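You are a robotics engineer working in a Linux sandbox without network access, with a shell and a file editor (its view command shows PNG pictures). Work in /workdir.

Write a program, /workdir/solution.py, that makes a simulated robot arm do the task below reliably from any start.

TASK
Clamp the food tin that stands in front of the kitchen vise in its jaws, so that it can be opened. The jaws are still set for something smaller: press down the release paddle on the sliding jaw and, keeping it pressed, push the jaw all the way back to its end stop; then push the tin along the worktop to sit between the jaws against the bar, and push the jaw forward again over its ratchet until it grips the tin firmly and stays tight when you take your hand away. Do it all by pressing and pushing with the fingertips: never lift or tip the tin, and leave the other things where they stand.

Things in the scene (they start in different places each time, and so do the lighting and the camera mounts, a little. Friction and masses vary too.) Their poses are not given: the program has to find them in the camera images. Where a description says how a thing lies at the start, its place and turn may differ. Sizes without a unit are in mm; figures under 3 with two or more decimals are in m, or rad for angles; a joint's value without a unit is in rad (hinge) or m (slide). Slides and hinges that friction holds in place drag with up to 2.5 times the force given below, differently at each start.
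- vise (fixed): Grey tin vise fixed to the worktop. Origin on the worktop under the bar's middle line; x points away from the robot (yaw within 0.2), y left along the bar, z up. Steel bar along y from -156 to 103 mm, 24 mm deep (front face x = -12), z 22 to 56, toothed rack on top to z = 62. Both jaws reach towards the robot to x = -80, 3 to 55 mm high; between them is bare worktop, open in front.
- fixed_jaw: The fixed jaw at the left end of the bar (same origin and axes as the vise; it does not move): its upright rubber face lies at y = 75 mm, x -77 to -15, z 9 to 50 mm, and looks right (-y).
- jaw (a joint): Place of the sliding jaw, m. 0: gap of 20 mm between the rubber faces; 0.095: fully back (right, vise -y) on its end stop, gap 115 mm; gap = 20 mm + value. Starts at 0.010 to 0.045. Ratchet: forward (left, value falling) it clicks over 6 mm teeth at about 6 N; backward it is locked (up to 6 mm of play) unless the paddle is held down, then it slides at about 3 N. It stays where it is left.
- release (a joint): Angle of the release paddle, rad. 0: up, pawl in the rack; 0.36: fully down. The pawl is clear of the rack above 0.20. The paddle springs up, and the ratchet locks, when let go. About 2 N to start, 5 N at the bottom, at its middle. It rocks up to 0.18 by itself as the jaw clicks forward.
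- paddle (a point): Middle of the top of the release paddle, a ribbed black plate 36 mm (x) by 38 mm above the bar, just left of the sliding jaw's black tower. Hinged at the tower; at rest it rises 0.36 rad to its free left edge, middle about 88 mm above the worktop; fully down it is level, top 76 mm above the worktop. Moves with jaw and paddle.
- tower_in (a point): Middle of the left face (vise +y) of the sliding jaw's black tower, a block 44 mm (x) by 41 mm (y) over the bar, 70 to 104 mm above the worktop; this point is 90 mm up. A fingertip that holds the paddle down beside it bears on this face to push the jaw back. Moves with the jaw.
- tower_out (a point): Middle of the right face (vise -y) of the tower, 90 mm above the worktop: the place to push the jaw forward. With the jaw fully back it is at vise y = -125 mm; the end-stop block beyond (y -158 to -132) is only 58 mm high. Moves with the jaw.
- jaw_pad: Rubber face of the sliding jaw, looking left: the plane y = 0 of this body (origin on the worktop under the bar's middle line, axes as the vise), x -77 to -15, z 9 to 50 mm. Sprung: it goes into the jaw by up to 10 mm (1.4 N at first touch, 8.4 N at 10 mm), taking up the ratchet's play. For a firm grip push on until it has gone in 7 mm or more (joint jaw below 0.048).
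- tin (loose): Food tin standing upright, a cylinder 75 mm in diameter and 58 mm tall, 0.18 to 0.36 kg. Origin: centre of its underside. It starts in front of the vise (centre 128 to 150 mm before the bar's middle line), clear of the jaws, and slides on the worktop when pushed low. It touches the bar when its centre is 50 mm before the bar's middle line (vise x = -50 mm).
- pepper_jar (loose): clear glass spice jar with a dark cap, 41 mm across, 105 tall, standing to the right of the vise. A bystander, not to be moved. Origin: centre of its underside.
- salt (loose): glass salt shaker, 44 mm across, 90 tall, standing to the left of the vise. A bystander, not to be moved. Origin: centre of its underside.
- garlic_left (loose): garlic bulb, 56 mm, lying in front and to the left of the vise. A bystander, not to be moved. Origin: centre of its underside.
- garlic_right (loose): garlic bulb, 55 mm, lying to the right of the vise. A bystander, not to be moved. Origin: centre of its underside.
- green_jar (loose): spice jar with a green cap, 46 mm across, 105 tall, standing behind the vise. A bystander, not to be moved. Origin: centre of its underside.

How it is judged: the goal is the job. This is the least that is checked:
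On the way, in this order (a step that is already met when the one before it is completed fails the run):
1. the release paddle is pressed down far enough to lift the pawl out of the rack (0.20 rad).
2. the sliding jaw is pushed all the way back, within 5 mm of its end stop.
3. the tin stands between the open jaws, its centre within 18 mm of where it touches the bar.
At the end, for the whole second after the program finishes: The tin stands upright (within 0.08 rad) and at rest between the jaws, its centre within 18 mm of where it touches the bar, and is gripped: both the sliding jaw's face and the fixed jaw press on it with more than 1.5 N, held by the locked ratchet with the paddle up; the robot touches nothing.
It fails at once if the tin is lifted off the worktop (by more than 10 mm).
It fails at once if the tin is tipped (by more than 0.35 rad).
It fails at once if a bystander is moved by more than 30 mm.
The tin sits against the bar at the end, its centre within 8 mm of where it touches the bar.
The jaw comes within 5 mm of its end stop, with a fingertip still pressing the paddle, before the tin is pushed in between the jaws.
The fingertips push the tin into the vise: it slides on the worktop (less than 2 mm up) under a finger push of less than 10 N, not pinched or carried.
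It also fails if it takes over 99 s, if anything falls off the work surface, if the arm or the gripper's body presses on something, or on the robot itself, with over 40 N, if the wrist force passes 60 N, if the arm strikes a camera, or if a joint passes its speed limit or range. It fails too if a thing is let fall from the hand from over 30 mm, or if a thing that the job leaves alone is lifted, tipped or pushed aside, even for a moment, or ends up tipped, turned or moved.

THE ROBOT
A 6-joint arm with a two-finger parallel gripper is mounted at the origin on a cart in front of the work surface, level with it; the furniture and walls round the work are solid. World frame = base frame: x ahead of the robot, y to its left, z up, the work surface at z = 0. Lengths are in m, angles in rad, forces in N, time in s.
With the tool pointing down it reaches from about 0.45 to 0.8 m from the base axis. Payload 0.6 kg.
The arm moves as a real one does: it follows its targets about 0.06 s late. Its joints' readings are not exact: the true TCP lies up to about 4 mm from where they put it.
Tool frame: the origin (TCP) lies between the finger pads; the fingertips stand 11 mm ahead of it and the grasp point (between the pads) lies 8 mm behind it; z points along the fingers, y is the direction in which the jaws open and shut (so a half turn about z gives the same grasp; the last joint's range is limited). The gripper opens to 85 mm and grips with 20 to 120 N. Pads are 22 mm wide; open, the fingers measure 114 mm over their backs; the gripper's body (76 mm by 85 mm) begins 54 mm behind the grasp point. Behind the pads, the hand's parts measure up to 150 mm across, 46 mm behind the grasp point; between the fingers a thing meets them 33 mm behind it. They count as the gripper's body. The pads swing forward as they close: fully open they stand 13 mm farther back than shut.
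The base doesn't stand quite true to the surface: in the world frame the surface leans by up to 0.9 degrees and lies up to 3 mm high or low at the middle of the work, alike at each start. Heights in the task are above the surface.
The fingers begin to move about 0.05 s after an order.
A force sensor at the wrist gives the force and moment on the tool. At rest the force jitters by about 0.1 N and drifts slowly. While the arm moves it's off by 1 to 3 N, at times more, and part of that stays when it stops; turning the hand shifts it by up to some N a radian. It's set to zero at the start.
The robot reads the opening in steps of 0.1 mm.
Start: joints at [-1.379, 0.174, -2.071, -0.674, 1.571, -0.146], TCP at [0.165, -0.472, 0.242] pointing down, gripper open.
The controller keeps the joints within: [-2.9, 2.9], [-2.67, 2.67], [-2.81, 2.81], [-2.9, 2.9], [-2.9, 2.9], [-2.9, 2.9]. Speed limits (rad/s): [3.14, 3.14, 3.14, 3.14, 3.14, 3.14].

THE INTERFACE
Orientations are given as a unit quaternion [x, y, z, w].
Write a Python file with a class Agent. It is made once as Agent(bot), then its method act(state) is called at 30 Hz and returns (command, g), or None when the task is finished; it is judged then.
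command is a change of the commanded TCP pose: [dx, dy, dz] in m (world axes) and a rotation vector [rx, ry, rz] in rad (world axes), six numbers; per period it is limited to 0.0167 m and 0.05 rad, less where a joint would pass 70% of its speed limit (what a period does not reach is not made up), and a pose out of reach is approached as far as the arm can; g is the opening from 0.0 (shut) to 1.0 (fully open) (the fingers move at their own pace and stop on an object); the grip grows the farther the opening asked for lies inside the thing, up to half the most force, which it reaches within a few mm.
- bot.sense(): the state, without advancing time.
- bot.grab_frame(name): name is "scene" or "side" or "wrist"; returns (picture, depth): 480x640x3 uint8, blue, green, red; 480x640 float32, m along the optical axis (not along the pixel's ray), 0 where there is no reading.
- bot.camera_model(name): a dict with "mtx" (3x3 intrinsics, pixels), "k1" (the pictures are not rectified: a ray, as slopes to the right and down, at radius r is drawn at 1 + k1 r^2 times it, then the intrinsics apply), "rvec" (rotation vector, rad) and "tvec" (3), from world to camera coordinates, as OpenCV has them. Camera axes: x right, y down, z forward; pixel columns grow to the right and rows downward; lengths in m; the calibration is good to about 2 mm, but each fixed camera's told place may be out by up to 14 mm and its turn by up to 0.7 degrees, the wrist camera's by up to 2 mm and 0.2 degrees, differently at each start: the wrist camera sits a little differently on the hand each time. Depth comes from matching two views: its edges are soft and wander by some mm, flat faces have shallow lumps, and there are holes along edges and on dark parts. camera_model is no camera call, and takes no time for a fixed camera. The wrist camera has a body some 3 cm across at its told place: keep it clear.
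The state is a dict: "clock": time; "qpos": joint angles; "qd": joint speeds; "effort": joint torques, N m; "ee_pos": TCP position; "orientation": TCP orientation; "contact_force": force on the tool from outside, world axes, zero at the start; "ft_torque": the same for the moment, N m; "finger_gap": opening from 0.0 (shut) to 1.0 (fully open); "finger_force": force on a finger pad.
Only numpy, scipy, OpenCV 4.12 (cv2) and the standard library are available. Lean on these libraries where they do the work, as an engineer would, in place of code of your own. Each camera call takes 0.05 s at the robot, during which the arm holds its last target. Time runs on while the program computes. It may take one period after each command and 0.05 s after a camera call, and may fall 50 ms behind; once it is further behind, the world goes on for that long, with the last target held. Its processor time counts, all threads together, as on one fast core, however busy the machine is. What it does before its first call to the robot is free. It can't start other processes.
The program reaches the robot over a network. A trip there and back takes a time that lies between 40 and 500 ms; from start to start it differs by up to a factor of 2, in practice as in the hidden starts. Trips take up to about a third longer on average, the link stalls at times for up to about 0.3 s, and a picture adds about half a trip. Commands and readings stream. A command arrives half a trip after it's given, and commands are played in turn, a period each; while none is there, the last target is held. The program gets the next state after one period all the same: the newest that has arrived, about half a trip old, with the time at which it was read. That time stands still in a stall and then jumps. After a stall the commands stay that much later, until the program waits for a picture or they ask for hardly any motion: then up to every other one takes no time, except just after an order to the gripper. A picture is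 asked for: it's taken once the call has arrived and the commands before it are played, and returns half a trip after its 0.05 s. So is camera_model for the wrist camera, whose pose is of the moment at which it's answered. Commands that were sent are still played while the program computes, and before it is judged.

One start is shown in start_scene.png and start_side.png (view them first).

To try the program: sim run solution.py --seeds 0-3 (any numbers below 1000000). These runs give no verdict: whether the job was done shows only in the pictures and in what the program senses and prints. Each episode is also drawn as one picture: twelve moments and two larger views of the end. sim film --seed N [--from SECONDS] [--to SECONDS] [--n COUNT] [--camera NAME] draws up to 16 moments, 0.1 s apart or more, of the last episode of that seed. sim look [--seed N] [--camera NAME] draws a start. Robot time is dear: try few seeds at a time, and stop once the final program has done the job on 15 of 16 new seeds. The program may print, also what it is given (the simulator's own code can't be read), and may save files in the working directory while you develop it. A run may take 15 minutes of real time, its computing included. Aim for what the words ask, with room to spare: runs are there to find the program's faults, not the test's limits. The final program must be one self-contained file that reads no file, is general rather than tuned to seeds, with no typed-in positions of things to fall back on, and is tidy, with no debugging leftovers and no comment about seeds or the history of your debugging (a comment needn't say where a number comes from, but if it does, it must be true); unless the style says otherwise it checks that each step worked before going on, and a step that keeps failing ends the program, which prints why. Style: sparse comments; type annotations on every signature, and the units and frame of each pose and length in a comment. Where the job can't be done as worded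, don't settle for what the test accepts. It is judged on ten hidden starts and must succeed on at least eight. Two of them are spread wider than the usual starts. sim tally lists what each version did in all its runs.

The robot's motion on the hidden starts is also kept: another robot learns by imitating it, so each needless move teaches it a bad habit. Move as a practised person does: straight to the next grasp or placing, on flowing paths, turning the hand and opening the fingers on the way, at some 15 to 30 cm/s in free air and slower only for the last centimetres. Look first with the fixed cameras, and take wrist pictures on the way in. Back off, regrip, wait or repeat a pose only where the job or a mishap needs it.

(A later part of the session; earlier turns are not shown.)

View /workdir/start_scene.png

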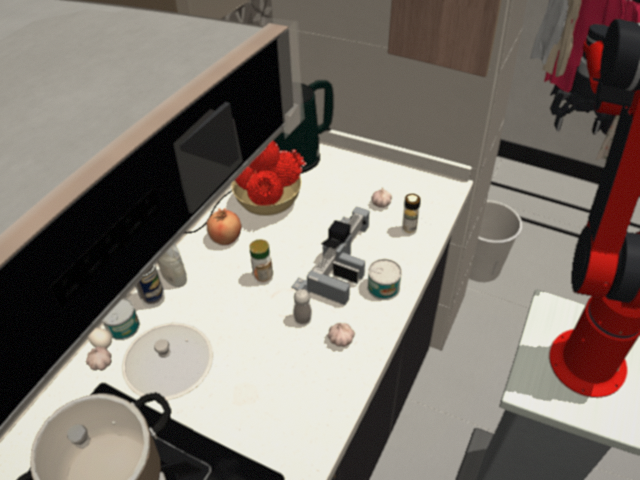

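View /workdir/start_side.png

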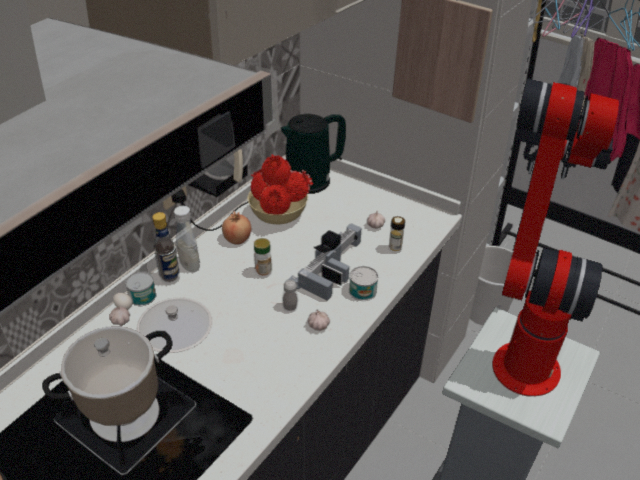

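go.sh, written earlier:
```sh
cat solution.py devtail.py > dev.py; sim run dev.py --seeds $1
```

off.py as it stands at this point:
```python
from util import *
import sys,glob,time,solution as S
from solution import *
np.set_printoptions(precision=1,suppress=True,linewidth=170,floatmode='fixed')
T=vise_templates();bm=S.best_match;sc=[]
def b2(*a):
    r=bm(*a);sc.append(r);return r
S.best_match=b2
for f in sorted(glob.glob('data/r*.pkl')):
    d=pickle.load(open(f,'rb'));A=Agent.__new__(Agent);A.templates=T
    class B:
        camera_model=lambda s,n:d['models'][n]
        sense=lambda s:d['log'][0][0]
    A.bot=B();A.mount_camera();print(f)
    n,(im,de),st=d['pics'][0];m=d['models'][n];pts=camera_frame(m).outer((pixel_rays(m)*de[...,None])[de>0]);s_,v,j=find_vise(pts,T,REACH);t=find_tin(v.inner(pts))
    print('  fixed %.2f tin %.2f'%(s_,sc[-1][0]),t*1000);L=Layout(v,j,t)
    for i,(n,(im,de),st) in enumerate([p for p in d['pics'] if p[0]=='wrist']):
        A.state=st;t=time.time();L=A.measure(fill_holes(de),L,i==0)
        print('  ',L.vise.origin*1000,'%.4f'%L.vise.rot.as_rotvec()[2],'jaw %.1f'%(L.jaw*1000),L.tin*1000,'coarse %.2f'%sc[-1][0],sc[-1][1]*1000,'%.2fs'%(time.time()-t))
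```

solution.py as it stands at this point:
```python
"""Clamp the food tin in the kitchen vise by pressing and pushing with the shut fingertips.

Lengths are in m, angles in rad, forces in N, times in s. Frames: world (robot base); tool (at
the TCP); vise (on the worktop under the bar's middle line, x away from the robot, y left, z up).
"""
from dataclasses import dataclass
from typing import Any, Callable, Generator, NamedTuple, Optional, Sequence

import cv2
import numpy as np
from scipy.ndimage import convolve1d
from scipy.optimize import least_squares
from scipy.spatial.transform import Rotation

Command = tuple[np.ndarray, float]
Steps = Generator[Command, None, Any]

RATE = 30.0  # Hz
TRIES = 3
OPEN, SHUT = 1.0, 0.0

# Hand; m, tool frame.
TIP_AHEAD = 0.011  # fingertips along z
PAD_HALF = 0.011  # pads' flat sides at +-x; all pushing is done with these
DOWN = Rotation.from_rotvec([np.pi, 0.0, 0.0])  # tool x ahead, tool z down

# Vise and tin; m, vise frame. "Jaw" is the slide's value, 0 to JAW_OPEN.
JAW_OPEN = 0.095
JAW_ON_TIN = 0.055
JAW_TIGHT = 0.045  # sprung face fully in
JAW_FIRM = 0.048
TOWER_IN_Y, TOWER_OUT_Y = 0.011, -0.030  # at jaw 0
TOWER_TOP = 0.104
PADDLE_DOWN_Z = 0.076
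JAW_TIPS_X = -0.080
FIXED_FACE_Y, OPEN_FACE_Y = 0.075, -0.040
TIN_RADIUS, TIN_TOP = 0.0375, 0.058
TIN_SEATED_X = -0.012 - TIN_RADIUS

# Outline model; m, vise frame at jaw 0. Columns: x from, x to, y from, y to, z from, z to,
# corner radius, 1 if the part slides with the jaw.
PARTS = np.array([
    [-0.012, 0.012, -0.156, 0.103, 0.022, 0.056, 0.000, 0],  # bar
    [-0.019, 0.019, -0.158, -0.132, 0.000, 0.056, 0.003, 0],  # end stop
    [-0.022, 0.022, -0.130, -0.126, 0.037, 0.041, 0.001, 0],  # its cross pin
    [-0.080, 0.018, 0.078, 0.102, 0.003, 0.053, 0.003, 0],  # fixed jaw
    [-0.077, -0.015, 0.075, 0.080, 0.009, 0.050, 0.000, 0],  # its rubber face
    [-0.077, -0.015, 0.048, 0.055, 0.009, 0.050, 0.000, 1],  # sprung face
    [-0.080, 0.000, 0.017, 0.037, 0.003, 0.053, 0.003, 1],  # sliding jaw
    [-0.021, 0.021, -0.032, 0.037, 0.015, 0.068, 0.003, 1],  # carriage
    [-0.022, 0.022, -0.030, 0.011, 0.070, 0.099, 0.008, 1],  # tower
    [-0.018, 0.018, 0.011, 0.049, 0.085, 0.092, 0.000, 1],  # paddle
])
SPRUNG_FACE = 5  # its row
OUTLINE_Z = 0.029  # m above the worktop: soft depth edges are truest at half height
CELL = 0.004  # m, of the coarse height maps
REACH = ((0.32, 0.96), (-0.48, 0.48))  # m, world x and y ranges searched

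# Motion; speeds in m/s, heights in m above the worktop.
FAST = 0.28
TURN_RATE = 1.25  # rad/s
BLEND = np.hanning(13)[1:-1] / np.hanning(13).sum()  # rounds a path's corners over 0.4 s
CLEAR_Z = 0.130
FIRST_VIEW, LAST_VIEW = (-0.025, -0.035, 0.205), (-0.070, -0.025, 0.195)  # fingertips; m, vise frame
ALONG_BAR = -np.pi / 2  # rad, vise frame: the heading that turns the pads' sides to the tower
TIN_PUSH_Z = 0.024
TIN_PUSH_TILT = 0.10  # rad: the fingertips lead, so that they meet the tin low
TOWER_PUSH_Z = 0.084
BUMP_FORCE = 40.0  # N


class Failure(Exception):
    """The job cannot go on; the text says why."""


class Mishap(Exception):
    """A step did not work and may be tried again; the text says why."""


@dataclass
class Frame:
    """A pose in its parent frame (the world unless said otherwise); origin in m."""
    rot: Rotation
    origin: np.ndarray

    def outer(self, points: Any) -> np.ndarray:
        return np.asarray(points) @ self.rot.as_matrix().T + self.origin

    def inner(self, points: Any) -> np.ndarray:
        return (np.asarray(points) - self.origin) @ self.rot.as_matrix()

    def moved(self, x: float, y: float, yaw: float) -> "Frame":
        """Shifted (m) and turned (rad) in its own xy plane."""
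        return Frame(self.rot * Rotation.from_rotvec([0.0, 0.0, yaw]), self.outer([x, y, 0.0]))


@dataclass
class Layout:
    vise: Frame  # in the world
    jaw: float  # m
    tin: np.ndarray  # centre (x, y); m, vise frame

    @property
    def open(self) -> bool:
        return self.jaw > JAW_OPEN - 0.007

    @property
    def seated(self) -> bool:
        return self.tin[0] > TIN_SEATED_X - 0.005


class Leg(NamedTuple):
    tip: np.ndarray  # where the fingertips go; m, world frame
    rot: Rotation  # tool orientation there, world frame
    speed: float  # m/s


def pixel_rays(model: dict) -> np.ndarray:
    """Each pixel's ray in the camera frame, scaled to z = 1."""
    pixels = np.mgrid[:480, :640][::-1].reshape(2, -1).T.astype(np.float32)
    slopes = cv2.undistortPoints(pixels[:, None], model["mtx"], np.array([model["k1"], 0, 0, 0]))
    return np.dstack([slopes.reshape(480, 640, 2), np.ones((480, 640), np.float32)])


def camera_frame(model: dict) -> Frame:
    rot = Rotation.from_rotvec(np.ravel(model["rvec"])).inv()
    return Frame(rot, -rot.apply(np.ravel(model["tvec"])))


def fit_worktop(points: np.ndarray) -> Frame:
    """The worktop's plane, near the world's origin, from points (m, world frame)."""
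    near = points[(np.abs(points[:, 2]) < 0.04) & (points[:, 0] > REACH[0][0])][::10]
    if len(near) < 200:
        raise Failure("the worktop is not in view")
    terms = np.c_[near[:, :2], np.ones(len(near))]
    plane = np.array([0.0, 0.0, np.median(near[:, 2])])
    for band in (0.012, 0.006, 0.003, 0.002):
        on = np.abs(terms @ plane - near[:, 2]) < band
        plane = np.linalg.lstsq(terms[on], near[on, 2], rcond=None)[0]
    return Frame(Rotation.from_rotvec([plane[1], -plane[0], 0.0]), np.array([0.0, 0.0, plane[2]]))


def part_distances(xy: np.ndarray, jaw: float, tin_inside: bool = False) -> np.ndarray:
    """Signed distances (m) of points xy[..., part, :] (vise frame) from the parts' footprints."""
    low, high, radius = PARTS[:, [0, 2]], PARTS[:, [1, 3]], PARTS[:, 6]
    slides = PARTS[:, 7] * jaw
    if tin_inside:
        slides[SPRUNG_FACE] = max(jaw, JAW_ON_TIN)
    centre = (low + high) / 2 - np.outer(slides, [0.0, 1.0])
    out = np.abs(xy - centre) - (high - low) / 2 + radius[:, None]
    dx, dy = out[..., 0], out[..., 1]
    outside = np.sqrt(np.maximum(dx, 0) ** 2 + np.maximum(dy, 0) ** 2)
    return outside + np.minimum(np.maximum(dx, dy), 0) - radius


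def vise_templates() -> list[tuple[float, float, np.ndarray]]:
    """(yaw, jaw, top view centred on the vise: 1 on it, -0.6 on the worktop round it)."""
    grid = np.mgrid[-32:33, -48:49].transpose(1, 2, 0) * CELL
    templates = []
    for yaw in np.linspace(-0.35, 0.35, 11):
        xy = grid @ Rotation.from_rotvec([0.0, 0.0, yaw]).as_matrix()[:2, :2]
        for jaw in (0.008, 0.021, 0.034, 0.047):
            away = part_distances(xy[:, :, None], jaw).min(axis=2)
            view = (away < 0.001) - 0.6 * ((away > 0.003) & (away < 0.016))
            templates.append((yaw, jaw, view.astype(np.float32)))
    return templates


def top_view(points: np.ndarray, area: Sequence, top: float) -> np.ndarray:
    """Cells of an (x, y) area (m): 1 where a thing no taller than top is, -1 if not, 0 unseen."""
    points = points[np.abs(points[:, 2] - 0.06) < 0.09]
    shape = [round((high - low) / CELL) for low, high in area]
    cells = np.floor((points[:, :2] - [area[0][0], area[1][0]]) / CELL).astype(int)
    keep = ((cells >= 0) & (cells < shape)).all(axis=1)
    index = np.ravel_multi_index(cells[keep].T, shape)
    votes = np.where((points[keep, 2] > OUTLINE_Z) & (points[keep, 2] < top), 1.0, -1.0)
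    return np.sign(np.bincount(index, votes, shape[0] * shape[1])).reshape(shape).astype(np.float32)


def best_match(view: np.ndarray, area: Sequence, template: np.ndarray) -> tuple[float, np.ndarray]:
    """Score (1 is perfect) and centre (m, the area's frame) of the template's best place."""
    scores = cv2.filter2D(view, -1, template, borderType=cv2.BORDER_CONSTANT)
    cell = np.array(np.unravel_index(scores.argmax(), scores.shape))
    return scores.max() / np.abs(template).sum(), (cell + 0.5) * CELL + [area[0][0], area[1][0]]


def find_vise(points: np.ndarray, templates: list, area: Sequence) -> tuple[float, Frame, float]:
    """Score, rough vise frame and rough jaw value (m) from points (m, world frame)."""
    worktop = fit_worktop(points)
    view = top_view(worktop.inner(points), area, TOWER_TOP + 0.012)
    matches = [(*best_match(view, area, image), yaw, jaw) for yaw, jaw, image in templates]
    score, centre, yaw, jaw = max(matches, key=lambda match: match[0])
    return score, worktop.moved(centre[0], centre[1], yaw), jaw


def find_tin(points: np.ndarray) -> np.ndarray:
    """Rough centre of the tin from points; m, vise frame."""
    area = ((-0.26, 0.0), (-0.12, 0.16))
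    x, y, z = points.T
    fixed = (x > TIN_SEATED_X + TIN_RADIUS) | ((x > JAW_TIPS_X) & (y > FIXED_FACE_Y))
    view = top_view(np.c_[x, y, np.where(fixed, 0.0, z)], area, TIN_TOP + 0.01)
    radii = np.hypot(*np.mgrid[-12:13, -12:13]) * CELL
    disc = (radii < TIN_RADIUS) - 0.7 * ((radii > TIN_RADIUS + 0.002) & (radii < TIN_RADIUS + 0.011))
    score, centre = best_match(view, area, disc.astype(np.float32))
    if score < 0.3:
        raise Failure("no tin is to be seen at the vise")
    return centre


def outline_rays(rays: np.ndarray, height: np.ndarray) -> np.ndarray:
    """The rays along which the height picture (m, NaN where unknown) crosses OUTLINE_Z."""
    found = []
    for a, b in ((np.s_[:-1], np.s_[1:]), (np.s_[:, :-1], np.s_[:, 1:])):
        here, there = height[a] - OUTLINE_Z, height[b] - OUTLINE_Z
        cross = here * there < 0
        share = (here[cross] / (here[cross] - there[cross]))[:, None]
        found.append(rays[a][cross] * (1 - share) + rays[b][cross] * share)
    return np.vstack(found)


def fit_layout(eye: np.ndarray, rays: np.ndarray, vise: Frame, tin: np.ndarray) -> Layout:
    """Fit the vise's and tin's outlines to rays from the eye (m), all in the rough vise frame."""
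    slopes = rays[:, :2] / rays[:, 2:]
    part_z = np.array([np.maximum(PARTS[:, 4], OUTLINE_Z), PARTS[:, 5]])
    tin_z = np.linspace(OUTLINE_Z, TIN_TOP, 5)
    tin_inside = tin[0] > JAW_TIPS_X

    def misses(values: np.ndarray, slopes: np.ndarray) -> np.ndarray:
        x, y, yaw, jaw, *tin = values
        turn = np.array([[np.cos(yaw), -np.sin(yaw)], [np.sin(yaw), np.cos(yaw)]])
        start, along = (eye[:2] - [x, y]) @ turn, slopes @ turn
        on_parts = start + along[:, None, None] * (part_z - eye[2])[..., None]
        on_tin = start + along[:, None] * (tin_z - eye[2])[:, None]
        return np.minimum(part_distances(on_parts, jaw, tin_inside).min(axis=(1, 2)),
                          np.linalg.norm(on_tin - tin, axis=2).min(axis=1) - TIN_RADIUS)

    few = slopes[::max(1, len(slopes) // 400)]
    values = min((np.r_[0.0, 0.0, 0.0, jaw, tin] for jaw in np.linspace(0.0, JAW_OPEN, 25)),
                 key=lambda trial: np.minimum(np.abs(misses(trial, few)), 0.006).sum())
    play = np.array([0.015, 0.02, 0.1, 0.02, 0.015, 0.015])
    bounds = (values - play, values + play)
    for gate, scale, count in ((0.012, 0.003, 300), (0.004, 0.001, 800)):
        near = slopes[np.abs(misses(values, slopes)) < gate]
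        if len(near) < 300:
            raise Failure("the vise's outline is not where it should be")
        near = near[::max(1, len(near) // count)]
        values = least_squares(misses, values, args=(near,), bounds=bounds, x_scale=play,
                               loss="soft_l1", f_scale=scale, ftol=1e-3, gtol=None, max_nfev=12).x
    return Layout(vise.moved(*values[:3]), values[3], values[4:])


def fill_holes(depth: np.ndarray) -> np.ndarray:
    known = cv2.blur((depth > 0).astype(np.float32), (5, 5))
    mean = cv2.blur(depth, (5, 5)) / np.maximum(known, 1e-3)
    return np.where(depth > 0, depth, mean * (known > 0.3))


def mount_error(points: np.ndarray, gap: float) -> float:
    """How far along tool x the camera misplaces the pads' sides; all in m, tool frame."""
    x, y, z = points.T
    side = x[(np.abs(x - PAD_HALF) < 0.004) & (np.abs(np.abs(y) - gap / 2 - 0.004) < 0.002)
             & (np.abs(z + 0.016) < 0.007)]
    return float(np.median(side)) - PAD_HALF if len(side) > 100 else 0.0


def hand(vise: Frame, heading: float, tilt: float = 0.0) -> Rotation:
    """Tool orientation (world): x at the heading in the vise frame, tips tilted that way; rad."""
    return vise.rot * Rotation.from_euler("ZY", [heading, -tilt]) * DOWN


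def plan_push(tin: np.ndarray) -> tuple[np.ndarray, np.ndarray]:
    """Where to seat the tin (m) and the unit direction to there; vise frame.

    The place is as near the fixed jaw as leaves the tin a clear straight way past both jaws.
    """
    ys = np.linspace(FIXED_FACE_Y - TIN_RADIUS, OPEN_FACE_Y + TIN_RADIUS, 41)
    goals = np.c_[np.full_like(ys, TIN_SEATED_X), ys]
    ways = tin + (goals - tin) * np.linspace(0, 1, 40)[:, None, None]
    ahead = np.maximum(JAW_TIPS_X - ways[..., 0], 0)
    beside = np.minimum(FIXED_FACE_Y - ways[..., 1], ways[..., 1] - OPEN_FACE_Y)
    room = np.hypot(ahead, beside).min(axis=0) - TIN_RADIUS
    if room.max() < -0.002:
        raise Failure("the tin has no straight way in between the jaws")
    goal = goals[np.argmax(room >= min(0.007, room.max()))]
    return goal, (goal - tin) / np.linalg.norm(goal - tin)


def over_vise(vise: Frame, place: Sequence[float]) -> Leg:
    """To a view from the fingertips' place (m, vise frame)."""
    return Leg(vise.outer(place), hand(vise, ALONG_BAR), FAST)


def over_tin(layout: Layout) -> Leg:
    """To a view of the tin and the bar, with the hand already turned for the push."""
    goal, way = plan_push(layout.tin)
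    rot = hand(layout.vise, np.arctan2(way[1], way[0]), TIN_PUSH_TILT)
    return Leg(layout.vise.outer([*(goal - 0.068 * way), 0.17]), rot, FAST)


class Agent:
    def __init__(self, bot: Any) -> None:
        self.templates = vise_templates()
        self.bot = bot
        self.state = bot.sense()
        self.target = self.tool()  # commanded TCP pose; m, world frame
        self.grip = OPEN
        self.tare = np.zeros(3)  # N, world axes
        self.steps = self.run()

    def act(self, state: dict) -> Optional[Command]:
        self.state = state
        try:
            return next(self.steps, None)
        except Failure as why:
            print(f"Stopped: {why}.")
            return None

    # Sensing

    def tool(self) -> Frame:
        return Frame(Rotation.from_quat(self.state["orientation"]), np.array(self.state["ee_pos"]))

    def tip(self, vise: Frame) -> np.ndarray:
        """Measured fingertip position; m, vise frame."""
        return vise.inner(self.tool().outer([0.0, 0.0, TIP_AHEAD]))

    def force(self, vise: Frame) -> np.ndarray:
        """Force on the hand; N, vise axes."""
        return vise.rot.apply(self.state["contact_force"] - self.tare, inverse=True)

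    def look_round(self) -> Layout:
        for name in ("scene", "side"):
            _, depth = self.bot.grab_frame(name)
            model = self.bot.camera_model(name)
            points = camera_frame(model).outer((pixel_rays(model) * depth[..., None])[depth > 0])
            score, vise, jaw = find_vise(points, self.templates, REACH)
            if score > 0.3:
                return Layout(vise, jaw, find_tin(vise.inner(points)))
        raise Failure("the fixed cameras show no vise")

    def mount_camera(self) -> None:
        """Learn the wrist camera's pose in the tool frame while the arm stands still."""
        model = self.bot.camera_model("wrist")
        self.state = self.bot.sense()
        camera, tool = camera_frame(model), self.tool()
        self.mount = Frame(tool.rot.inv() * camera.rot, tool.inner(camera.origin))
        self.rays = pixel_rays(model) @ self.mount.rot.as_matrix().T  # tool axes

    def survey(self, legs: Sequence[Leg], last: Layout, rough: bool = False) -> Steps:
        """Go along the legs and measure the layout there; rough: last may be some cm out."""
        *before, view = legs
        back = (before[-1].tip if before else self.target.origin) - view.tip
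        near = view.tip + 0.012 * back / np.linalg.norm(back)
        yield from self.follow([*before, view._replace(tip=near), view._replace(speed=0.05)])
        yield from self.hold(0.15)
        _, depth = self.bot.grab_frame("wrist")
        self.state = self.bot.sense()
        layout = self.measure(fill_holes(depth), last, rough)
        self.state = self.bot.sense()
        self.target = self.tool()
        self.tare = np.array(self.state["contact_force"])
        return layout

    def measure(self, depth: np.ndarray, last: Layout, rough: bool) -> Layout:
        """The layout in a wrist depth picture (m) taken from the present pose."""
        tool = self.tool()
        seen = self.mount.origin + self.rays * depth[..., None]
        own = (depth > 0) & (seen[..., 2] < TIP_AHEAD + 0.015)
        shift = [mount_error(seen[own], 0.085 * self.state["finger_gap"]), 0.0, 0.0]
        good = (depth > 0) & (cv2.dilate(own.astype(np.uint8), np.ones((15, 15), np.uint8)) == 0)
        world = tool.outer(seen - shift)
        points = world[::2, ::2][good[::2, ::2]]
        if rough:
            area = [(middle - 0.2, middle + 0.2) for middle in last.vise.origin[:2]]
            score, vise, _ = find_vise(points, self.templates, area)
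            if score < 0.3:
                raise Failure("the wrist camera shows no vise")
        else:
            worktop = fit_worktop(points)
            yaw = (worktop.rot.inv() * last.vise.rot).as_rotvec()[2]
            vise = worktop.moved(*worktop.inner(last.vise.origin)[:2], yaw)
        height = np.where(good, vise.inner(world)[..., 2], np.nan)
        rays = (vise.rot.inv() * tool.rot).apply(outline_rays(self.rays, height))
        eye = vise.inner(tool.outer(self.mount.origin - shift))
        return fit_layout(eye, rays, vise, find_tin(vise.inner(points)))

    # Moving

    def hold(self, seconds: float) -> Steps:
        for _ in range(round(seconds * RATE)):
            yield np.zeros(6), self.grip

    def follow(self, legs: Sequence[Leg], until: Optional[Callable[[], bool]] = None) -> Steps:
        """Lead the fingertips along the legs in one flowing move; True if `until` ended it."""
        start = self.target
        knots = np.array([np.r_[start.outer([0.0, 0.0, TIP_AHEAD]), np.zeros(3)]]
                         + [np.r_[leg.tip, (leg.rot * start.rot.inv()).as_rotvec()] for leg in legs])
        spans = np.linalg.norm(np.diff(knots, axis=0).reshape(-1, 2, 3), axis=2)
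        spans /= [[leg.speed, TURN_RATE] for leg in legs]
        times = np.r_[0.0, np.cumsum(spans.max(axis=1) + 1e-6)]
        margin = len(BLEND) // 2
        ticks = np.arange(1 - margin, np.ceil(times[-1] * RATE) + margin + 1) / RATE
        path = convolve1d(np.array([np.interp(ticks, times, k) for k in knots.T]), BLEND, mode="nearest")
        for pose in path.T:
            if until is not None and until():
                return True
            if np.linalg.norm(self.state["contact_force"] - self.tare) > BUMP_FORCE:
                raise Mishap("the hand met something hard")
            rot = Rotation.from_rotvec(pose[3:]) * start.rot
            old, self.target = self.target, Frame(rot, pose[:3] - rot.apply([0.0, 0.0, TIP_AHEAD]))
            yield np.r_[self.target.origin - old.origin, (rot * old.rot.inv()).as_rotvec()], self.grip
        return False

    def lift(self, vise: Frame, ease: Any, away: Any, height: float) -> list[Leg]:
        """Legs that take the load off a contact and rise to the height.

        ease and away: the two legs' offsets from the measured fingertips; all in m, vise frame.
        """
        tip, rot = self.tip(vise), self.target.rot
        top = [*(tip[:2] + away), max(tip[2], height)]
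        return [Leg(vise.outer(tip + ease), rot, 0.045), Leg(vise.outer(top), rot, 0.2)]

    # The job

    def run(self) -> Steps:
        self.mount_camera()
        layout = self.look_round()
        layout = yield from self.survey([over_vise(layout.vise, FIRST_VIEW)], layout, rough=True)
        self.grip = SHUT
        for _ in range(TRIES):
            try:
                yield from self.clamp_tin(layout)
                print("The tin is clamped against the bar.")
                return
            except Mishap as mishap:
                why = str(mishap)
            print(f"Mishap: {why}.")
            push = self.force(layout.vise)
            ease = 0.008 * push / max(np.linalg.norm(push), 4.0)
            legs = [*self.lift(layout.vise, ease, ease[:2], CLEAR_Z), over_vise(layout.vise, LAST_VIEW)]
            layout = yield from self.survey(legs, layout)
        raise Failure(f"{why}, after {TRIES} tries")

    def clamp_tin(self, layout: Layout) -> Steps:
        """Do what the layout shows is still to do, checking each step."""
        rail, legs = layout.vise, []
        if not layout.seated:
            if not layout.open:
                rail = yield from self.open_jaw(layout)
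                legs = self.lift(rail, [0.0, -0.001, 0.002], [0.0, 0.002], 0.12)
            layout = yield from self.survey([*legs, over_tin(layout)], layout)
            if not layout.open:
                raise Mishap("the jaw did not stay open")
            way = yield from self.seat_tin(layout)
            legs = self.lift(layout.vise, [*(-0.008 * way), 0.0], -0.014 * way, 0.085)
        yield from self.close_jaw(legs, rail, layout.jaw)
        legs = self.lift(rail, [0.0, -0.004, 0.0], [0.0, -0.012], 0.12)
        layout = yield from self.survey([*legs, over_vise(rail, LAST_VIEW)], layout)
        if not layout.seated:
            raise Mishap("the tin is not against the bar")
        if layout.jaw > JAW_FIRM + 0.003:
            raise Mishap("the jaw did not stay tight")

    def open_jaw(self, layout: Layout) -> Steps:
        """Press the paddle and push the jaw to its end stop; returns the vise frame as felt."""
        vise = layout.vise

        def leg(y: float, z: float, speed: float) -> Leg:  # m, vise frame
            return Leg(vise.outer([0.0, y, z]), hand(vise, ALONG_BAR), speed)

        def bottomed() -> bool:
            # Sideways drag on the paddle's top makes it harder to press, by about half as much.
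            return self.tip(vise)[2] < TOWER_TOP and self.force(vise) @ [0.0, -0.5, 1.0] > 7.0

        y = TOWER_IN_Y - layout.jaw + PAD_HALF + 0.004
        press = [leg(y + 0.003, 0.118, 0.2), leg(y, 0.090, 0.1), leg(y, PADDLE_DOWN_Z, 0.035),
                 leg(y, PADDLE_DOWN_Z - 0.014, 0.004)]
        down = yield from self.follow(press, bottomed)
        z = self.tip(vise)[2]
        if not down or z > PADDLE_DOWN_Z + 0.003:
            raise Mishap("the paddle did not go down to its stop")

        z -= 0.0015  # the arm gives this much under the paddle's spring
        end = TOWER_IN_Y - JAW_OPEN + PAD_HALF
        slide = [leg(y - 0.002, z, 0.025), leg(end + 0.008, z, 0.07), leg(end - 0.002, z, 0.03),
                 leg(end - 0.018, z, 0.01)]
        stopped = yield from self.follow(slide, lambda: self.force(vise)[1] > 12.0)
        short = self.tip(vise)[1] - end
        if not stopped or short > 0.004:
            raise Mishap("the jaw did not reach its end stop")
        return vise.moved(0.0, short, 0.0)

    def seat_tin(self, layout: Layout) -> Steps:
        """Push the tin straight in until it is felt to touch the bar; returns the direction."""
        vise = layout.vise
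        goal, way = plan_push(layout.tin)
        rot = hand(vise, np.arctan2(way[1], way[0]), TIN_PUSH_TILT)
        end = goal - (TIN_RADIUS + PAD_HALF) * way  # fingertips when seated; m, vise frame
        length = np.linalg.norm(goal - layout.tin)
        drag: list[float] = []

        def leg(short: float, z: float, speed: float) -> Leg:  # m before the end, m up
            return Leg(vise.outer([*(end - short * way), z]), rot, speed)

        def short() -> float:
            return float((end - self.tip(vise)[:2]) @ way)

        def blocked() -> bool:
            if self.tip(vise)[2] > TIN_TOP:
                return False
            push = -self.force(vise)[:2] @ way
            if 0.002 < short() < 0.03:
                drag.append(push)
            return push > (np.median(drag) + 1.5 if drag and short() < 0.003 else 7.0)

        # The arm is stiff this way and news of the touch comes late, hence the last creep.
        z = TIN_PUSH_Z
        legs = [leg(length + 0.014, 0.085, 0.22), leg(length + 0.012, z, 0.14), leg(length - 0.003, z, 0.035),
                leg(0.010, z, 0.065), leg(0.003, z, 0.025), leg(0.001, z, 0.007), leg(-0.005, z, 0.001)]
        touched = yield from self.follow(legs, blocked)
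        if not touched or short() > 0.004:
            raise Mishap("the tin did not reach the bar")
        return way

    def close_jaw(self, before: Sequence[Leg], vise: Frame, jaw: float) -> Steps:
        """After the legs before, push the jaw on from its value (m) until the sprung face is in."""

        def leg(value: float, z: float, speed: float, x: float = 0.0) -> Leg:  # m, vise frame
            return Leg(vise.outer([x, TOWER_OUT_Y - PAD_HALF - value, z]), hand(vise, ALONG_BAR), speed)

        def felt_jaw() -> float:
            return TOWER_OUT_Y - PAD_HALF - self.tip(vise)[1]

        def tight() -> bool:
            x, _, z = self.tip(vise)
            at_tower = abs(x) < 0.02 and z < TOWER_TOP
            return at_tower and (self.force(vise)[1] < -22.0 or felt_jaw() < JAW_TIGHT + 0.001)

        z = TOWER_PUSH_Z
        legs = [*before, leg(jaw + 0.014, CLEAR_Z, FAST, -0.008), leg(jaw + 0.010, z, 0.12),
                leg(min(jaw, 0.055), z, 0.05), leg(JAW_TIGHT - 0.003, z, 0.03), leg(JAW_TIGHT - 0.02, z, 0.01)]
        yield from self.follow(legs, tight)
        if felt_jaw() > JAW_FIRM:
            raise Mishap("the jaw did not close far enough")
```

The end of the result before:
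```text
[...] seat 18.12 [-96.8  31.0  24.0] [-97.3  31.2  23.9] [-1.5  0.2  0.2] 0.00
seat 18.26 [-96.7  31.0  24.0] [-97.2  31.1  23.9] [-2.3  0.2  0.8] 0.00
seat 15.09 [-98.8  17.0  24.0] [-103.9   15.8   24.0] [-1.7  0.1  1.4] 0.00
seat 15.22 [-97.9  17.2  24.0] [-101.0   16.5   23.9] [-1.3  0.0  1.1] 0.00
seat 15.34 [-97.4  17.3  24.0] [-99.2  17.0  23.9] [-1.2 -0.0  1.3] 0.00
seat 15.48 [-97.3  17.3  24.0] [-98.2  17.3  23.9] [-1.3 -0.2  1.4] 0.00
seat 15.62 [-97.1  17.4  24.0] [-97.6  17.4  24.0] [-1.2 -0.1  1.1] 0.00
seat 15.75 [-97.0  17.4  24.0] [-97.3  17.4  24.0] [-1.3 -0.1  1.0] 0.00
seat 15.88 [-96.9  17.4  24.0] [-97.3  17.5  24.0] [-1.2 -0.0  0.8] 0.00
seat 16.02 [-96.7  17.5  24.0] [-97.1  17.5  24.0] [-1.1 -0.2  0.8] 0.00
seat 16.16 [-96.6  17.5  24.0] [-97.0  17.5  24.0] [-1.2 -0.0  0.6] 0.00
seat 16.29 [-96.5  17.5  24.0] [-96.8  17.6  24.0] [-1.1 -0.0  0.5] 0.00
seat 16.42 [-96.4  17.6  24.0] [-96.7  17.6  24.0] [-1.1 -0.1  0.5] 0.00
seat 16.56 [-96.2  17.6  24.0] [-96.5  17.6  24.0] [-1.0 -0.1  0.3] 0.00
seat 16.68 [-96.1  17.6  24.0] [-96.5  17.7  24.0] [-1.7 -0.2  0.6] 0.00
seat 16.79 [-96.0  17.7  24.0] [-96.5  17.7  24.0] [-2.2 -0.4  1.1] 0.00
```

```bash
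cd /workdir; python3 - <<'E'
s=open('solution.py').read()
a=s.index('def fit_layout');b=s.index('def fill_holes')
s=s[:a]+'''def outline_misses(values: np.ndarray, eye: np.ndarray, slopes: np.ndarray, tin_inside: bool) -> np.ndarray:
    """By how much (m) rays from the eye (m, rough vise frame) miss the model's outline.

    values: the vise's x, y (m) and yaw (rad) in the rough frame, jaw (m), tin x, y (m, vise frame).
    """
    x, y, yaw, jaw, *tin = values
    turn = np.array([[np.cos(yaw), -np.sin(yaw)], [np.sin(yaw), np.cos(yaw)]])
    start, along = (eye[:2] - [x, y]) @ turn, slopes @ turn
    part_z = np.array([np.maximum(PARTS[:, 4], OUTLINE_Z), PARTS[:, 5]])
    on_parts = start + along[:, None, None] * (part_z - eye[2])[..., None]
    on_tin = start + along[:, None] * (np.linspace(OUTLINE_Z, TIN_TOP, 5) - eye[2])[:, None]
    return np.minimum(part_distances(on_parts, jaw, tin_inside).min(axis=(1, 2)),
                      np.linalg.norm(on_tin - tin, axis=2).min(axis=1) - TIN_RADIUS)


def fit_layout(vise: Frame, points: np.ndarray, eye: np.ndarray, rays: np.ndarray) -> Layout:
    """Refine a rough vise frame from points and outline rays from the eye, all in it (m)."""
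    slopes = rays[:, :2] / rays[:, 2:]
    few = slopes[::max(1, len(slopes) // 400)]
    trials = (np.r_[0.0, 0.0, 0.0, jaw, -1.0, 0.0] for jaw in np.linspace(0.0, JAW_OPEN, 25))
    values = min(trials, key=lambda v: np.abs(outline_misses(v, eye, few, False)).clip(0, 0.006).sum())
    values[4:] = find_tin(points, values[3])
    tin_inside = values[4] > JAW_TIPS_X
    play = np.array([0.015, 0.02, 0.1, 0.02, 0.015, 0.015])
    bounds = (values - play, values + play)
    for gate, scale, count in ((0.012, 0.003, 300), (0.004, 0.001, 800)):
        near = slopes[np.abs(outline_misses(values, eye, slopes, tin_inside)) < gate]
        if len(near) < 300:
            raise Failure("the vise's outline is not where it should be")
        near = near[::max(1, len(near) // count)]
        values = least_squares(outline_misses, values, args=(eye, near, tin_inside), bounds=bounds,
                               x_scale=play, loss="soft_l1", f_scale=scale, ftol=1e-3, gtol=None,
                               max_nfev=12).x
    return Layout(vise.moved(*values[:3]), values[3], values[4:])


'''+s[b:]
s=s.replace("fit_layout(eye, rays, vise, find_tin(vise.inner(points)))","fit_layout(vise, vise.inner(points), eye, rays)")
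s=s.replace("def find_tin(points: np.ndarray)","def find_tin(points: np.ndarray, jaw: float)").replace("find_tin(vise.inner(points))","find_tin(vise.inner(points), jaw)")
s=s.replace("Rough centre of the tin from points; m, vise frame.","Rough centre of the tin from points and the jaw's value; m, vise frame.")
s=s.replace("""    fixed = (x > TIN_SEATED_X + TIN_RADIUS) | ((x > JAW_TIPS_X) & (y > FIXED_FACE_Y))
""","""    in_jaw = (y > FIXED_FACE_Y) | (y < OPEN_FACE_Y + JAW_OPEN - jaw - 0.006)
    on_vise = (x > TIN_SEATED_X + TIN_RADIUS) | ((x > JAW_TIPS_X) & in_jaw)
""").replace("np.where(fixed,","np.where(on_vise,")
open('solution.py','w').write(s)
E
sed -i 's/find_tin(v.inner(pts))/find_tin(v.inner(pts),j)/' off.py; OMP_NUM_THREADS=1 python3 off.py
```

```text
data/r51904.pkl
  fixed 0.51 tin 0.73 [-130.0   46.0]
   [624.0 -91.5   1.7] -0.2041 jaw 35.7 [-132.3   43.7] coarse 0.80 [-134.0   46.0] 0.12s
   [622.7 -92.2   0.4] -0.2013 jaw 95.9 [-132.5   44.0] coarse 0.69 [-134.0   42.0] 0.07s
   [622.7 -92.3   1.5] -0.2003 jaw 47.6 [-49.6  38.9] coarse 0.72 [-50.0  38.0] 0.07s
data/r52601.pkl
  fixed 0.51 tin 0.76 [-138.0   14.0]
   [682.7  42.1  -3.3] -0.1159 jaw 29.6 [-136.9    8.1] coarse 0.80 [-138.0    6.0] 0.13s
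   [682.9  39.9  -3.9] -0.1163 jaw 96.4 [-136.3    7.5] coarse 0.67 [-138.0    6.0] 0.07s
   [681.6  40.5  -3.9] -0.1122 jaw 47.1 [-49.4  39.3] coarse 0.75 [-50.0  38.0] 0.08s
   [682.0  40.6  -3.7] -0.1111 jaw 47.3 [-49.2  39.2] coarse 0.75 [-46.0  38.0] 0.08s
   [681.9  41.4  -3.8] -0.1121 jaw 52.3 [-49.5  38.1] coarse 0.72 [-46.0  34.0] 0.08s
   [681.8  40.2  -3.6] -0.1117 jaw 46.9 [-49.2  39.9] coarse 0.71 [-46.0  38.0] 0.09s
data/r56757.pkl
  fixed 0.53 tin 0.74 [-142.0   34.0]
   [675.4 -38.8  -0.3] 0.0434 jaw 13.0 [-143.1   34.5] coarse 0.61 [-138.0   38.0] 0.11s
   [673.1 -38.1  -1.3] 0.0432 jaw 96.4 [-142.7   33.4] coarse 0.64 [-146.0   34.0] 0.07s
   [674.4 -40.2  -0.8] 0.0461 jaw 47.4 [-49.2  39.9] coarse 0.68 [-46.0  38.0] 0.08s
```

```bash
cd /workdir; python3 - <<'E'
s=open('solution.py').read()
def rep(a,b):
    global s
    assert a in s,a
    s=s.replace(a,b)
rep("class Mishap(Exception):","class Mishap(Failure):")
rep("""        self.steps = self.run()
""","""        self.stale = 0  # periods since a new state came
        self.steps = self.run()
""")
rep("""        self.state = state
        try:""","""        self.stale = self.stale + 1 if state["clock"] == self.state["clock"] else 0
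        self.state = state
        try:""")
a=s.index("        for pose in path.T:");b=s.index("    def lift(self")
s=s[:a]+'''        for pose in path.T:
            rot = Rotation.from_rotvec(pose[3:]) * start.rot
            goal = Frame(rot, pose[:3] - rot.apply([0.0, 0.0, TIP_AHEAD]))
            step = np.r_[goal.origin - self.target.origin, (rot * self.target.rot.inv()).as_rotvec()]
            if until is not None:
                # Feeling for a contact needs fresh readings: wait out a stall of the link.
                while 2 <= self.stale < RATE and np.linalg.norm(step[:3]) * RATE < CREEP:
                    yield from self.hold(1 / RATE)
                if until():
                    return True
            self.target = goal
            yield step, self.grip
        return False

'''+s[b:]
rep("BUMP_FORCE = 40.0  # N\n","")
rep("FAST = 0.28\n","FAST, CREEP = 0.28, 0.012\n")
rep("""            if 0.002 < short() < 0.03:
                drag.append(push)
            return push > (np.median(drag) + 1.5 if drag and short() < 0.003 else 7.0)
""","""            drag.append(push)
            return push > (np.median(drag) + 1.0 if short() < 0.0015 else 7.0)
""")
rep("drag: list[float] = []","drag: deque[float] = deque(maxlen=20)  # N, the latest readings")
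rep("from dataclasses","from collections import deque\nfrom dataclasses")
rep("leg(0.001, z, 0.007), leg(-0.005, z, 0.001)]","leg(0.0007, z, 0.007), leg(-0.005, z, 0.0008)]")
rep("""        layout = yield from self.survey([over_vise(layout.vise, FIRST_VIEW)], layout, rough=True)
""","""        view = over_vise(layout.vise, FIRST_VIEW)
        layout = yield from self.survey([view._replace(tip=np.array(SWING_IN)), view], layout, rough=True)
""")
rep("ALONG_BAR =","SWING_IN = (0.36, -0.275, 0.22)  # fingertips; m, world frame: near the base, clear of the side wall\nALONG_BAR =")
rep("room.max() < -0.002","room.max() < -0.004")
rep("room >= min(0.007, room.max())","room > min(0.007, room.max() - 0.0005)")
rep("JAW_FIRM + 0.003","JAW_FIRM + 0.0025")
open('solution.py','w').write(s)
E
sh go.sh 3-6
```

```text
seed 3: ran (29.28 s, 0.6 s of it while the program computed)
  peaks (forces smoothed over 0.04 s; joint_speed as a share of its limit): {'wrist_N': 25.87, 'joint_speed': 0.39}
  printed:
    fixed t=0.1 [698.  46.  -5.] [-0.0149 -0.0067  0.    ] jaw 8.0 tin [-150.    6.]
      mount err 0.79
    wrist t=4.7 [692.8  45.1  -1.3] [-0.0067 -0.0058  0.0261] jaw 12.6 tin [-148.9   13.7]
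        open True t=7.3 [ 1.1 13.4 74.3] [0.2 3.  9. ] 
        open True t=9.4 [  1.3 -68.   75. ] [-1.7 12.1 12.1] 
    Mishap: the jaw did not reach its end stop.
      mount err 0.91
    wrist t=11.7 [692.3  44.7  -1.4] [-0.0063 -0.0047  0.026 ] jaw 96.2 tin [-147.9   13.4]
      mount err 0.93
    wrist t=14.4 [691.4  43.3  -3.1] [-0.0065  0.0002  0.0183] jaw 96.4 tin [-148.7   12.2]
        seat True t=20.4 [-96.5  21.2  23.8] [-1.8 -0.5  0.4] goal y 29.5 short -0.76
        close True t=25.5 [ -0.3 -87.4  84.6] [  6.8 -18.9  -5.4] 
      mount err 0.87
    wrist t=27.8 [691.8  43.4  -1.8] [-0.0066 -0.0045  0.0248] jaw 47.4 tin [-49.3  39.1]
    The tin is clamped against the bar.
        peak open 18.3    peak open 19.1    peak seat 5.1    peak close 26.3 key 53655
seed 4: ran (26.02 s, 0.56 s of it while the program computed)
  peaks (forces smoothed over 0.04 s; joint_speed as a share of its limit): {'wrist_N': 29.55, 'joint_speed': 0.36}
  printed:
    fixed t=0.2 [598.  134.   -1.6] [-0.0105  0.0014 -0.14  ] jaw 21.0 tin [-138.   10.]
      mount err 1.25
    wrist t=4.8 [604.7 133.8  -4.7] [-0.0055 -0.0038 -0.1764] jaw 23.5 tin [-137.4    9.5]
        open True t=7.0 [ 1.2  3.3 76.4] [-1.8  2.7  8.5] 
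        open True t=9.3 [  1.9 -73.9  77.5] [ 1.  12.1  8.6] 
      mount err 1.17
    wrist t=12.6 [604.1 132.9  -5.5] [-0.0062 -0.0007 -0.1809] jaw 95.9 tin [-137.     8.2]
        seat True t=17.7 [-96.3  18.3  24.2] [-2.4 -0.7  2. ] goal y 29.5 short -0.40
        close True t=22.3 [  0.4 -87.8  84.5] [-10.1 -15.6   8.6] 
      mount err 1.11
    wrist t=24.6 [603.7 132.3  -4.7] [-0.0056 -0.0039 -0.1735] jaw 47.7 tin [-49.4  39.5]
    The tin is clamped against the bar.
        peak open 19.6    peak open 21.7    peak seat 7.1    peak close 30.1 key 54140
seed 5: ran (26.7 s, 0.6 s of it while the program computed)
  peaks (forces smoothed over 0.04 s; joint_speed as a share of its limit): {'wrist_N': 22.54, 'joint_speed': 0.44}
  printed:
    fixed t=0.1 [622.  -14.   -0.3] [-0.0151 -0.0007 -0.07  ] jaw 47.0 tin [-150.    6.]
      mount err 2.09
    wrist t=4.0 [611.3 -12.7  -1.5] [-0.008  -0.0043 -0.0951] jaw 41.9 tin [-149.8   10.5]
        open True t=6.5 [  1.8 -13.7  75.1] [-4.1  5.7 10.3] 
        open True t=8.0 [  2.1 -67.4  75.6] [-3.3 12.7 12.3] 
    Mishap: the jaw did not reach its end stop.
      mount err 2.27
    wrist t=10.1 [610.6 -13.5  -1.9] [-0.0075 -0.0034 -0.0973] jaw 95.8 tin [-148.4   10.1]
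      mount err 2.32
    wrist t=12.7 [611.  -14.9  -2.4] [-0.0079 -0.003  -0.1018] jaw 95.7 tin [-149.1    9.1]
        seat True t=18.3 [-96.6  19.8  23.8] [-1.6 -0.4  0. ] goal y 29.5 short -0.45
        close True t=23.1 [ -0.6 -87.7  84. ] [  4.2 -17.7  -4.9] 
      mount err 2.32
    wrist t=25.3 [610.3 -14.3  -1.9] [-0.0073 -0.0034 -0.0967] jaw 47.3 tin [-49.1  39. ]
    The tin is clamped against the bar.
        peak open 20.5    peak open 21.4    peak seat 3.4    peak close 22.6 key 56446
seed 6: ran (26.58 s, 0.5 s of it while the program computed)
  peaks (forces smoothed over 0.04 s; joint_speed as a share of its limit): {'wrist_N': 23.56, 'joint_speed': 0.38}
  printed:
    fixed t=0.1 [678.  -26.    2.3] [-0.0102 -0.0076 -0.07  ] jaw 47.0 tin [-126.    6.]
      mount err 1.01
    wrist t=4.3 [666.7 -35.2   1.4] [-0.0064 -0.0052 -0.099 ] jaw 42.0 tin [-130.3    8.3]
        open True t=7.3 [  1.4 -14.2  72.7] [-3.8  5.6 10.3] 
        open True t=9.4 [  2.1 -74.4  73.9] [-1.8 12.  10.8] 
      mount err 0.96
    wrist t=12.6 [666.6 -37.2   0.9] [-0.0064 -0.0029 -0.1025] jaw 95.6 tin [-130.2    7.4]
        seat True t=17.9 [-95.7  16.9  24. ] [-2.1 -0.3  0.9] goal y 29.5 short -0.64
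        close True t=23.0 [  0.2 -88.4  84.7] [  6.5 -16.9  -5.2] 
      mount err 1.06
    wrist t=25.2 [665.5 -37.2   1.3] [-0.0068 -0.0049 -0.0963] jaw 46.9 tin [-49.   40.2]
    The tin is clamped against the bar.
        peak open 19.5    peak open 21.8    peak seat 4.7    peak close 24.0 key 57102
seed 3 drawn, picture: /workdir/pics/film_14_3.png
seed 4 drawn, picture: /workdir/pics/film_14_4.png
seed 5 drawn, picture: /workdir/pics/film_14_5.png
seed 6 drawn, picture: /workdir/pics/film_14_6.png
4 run
```

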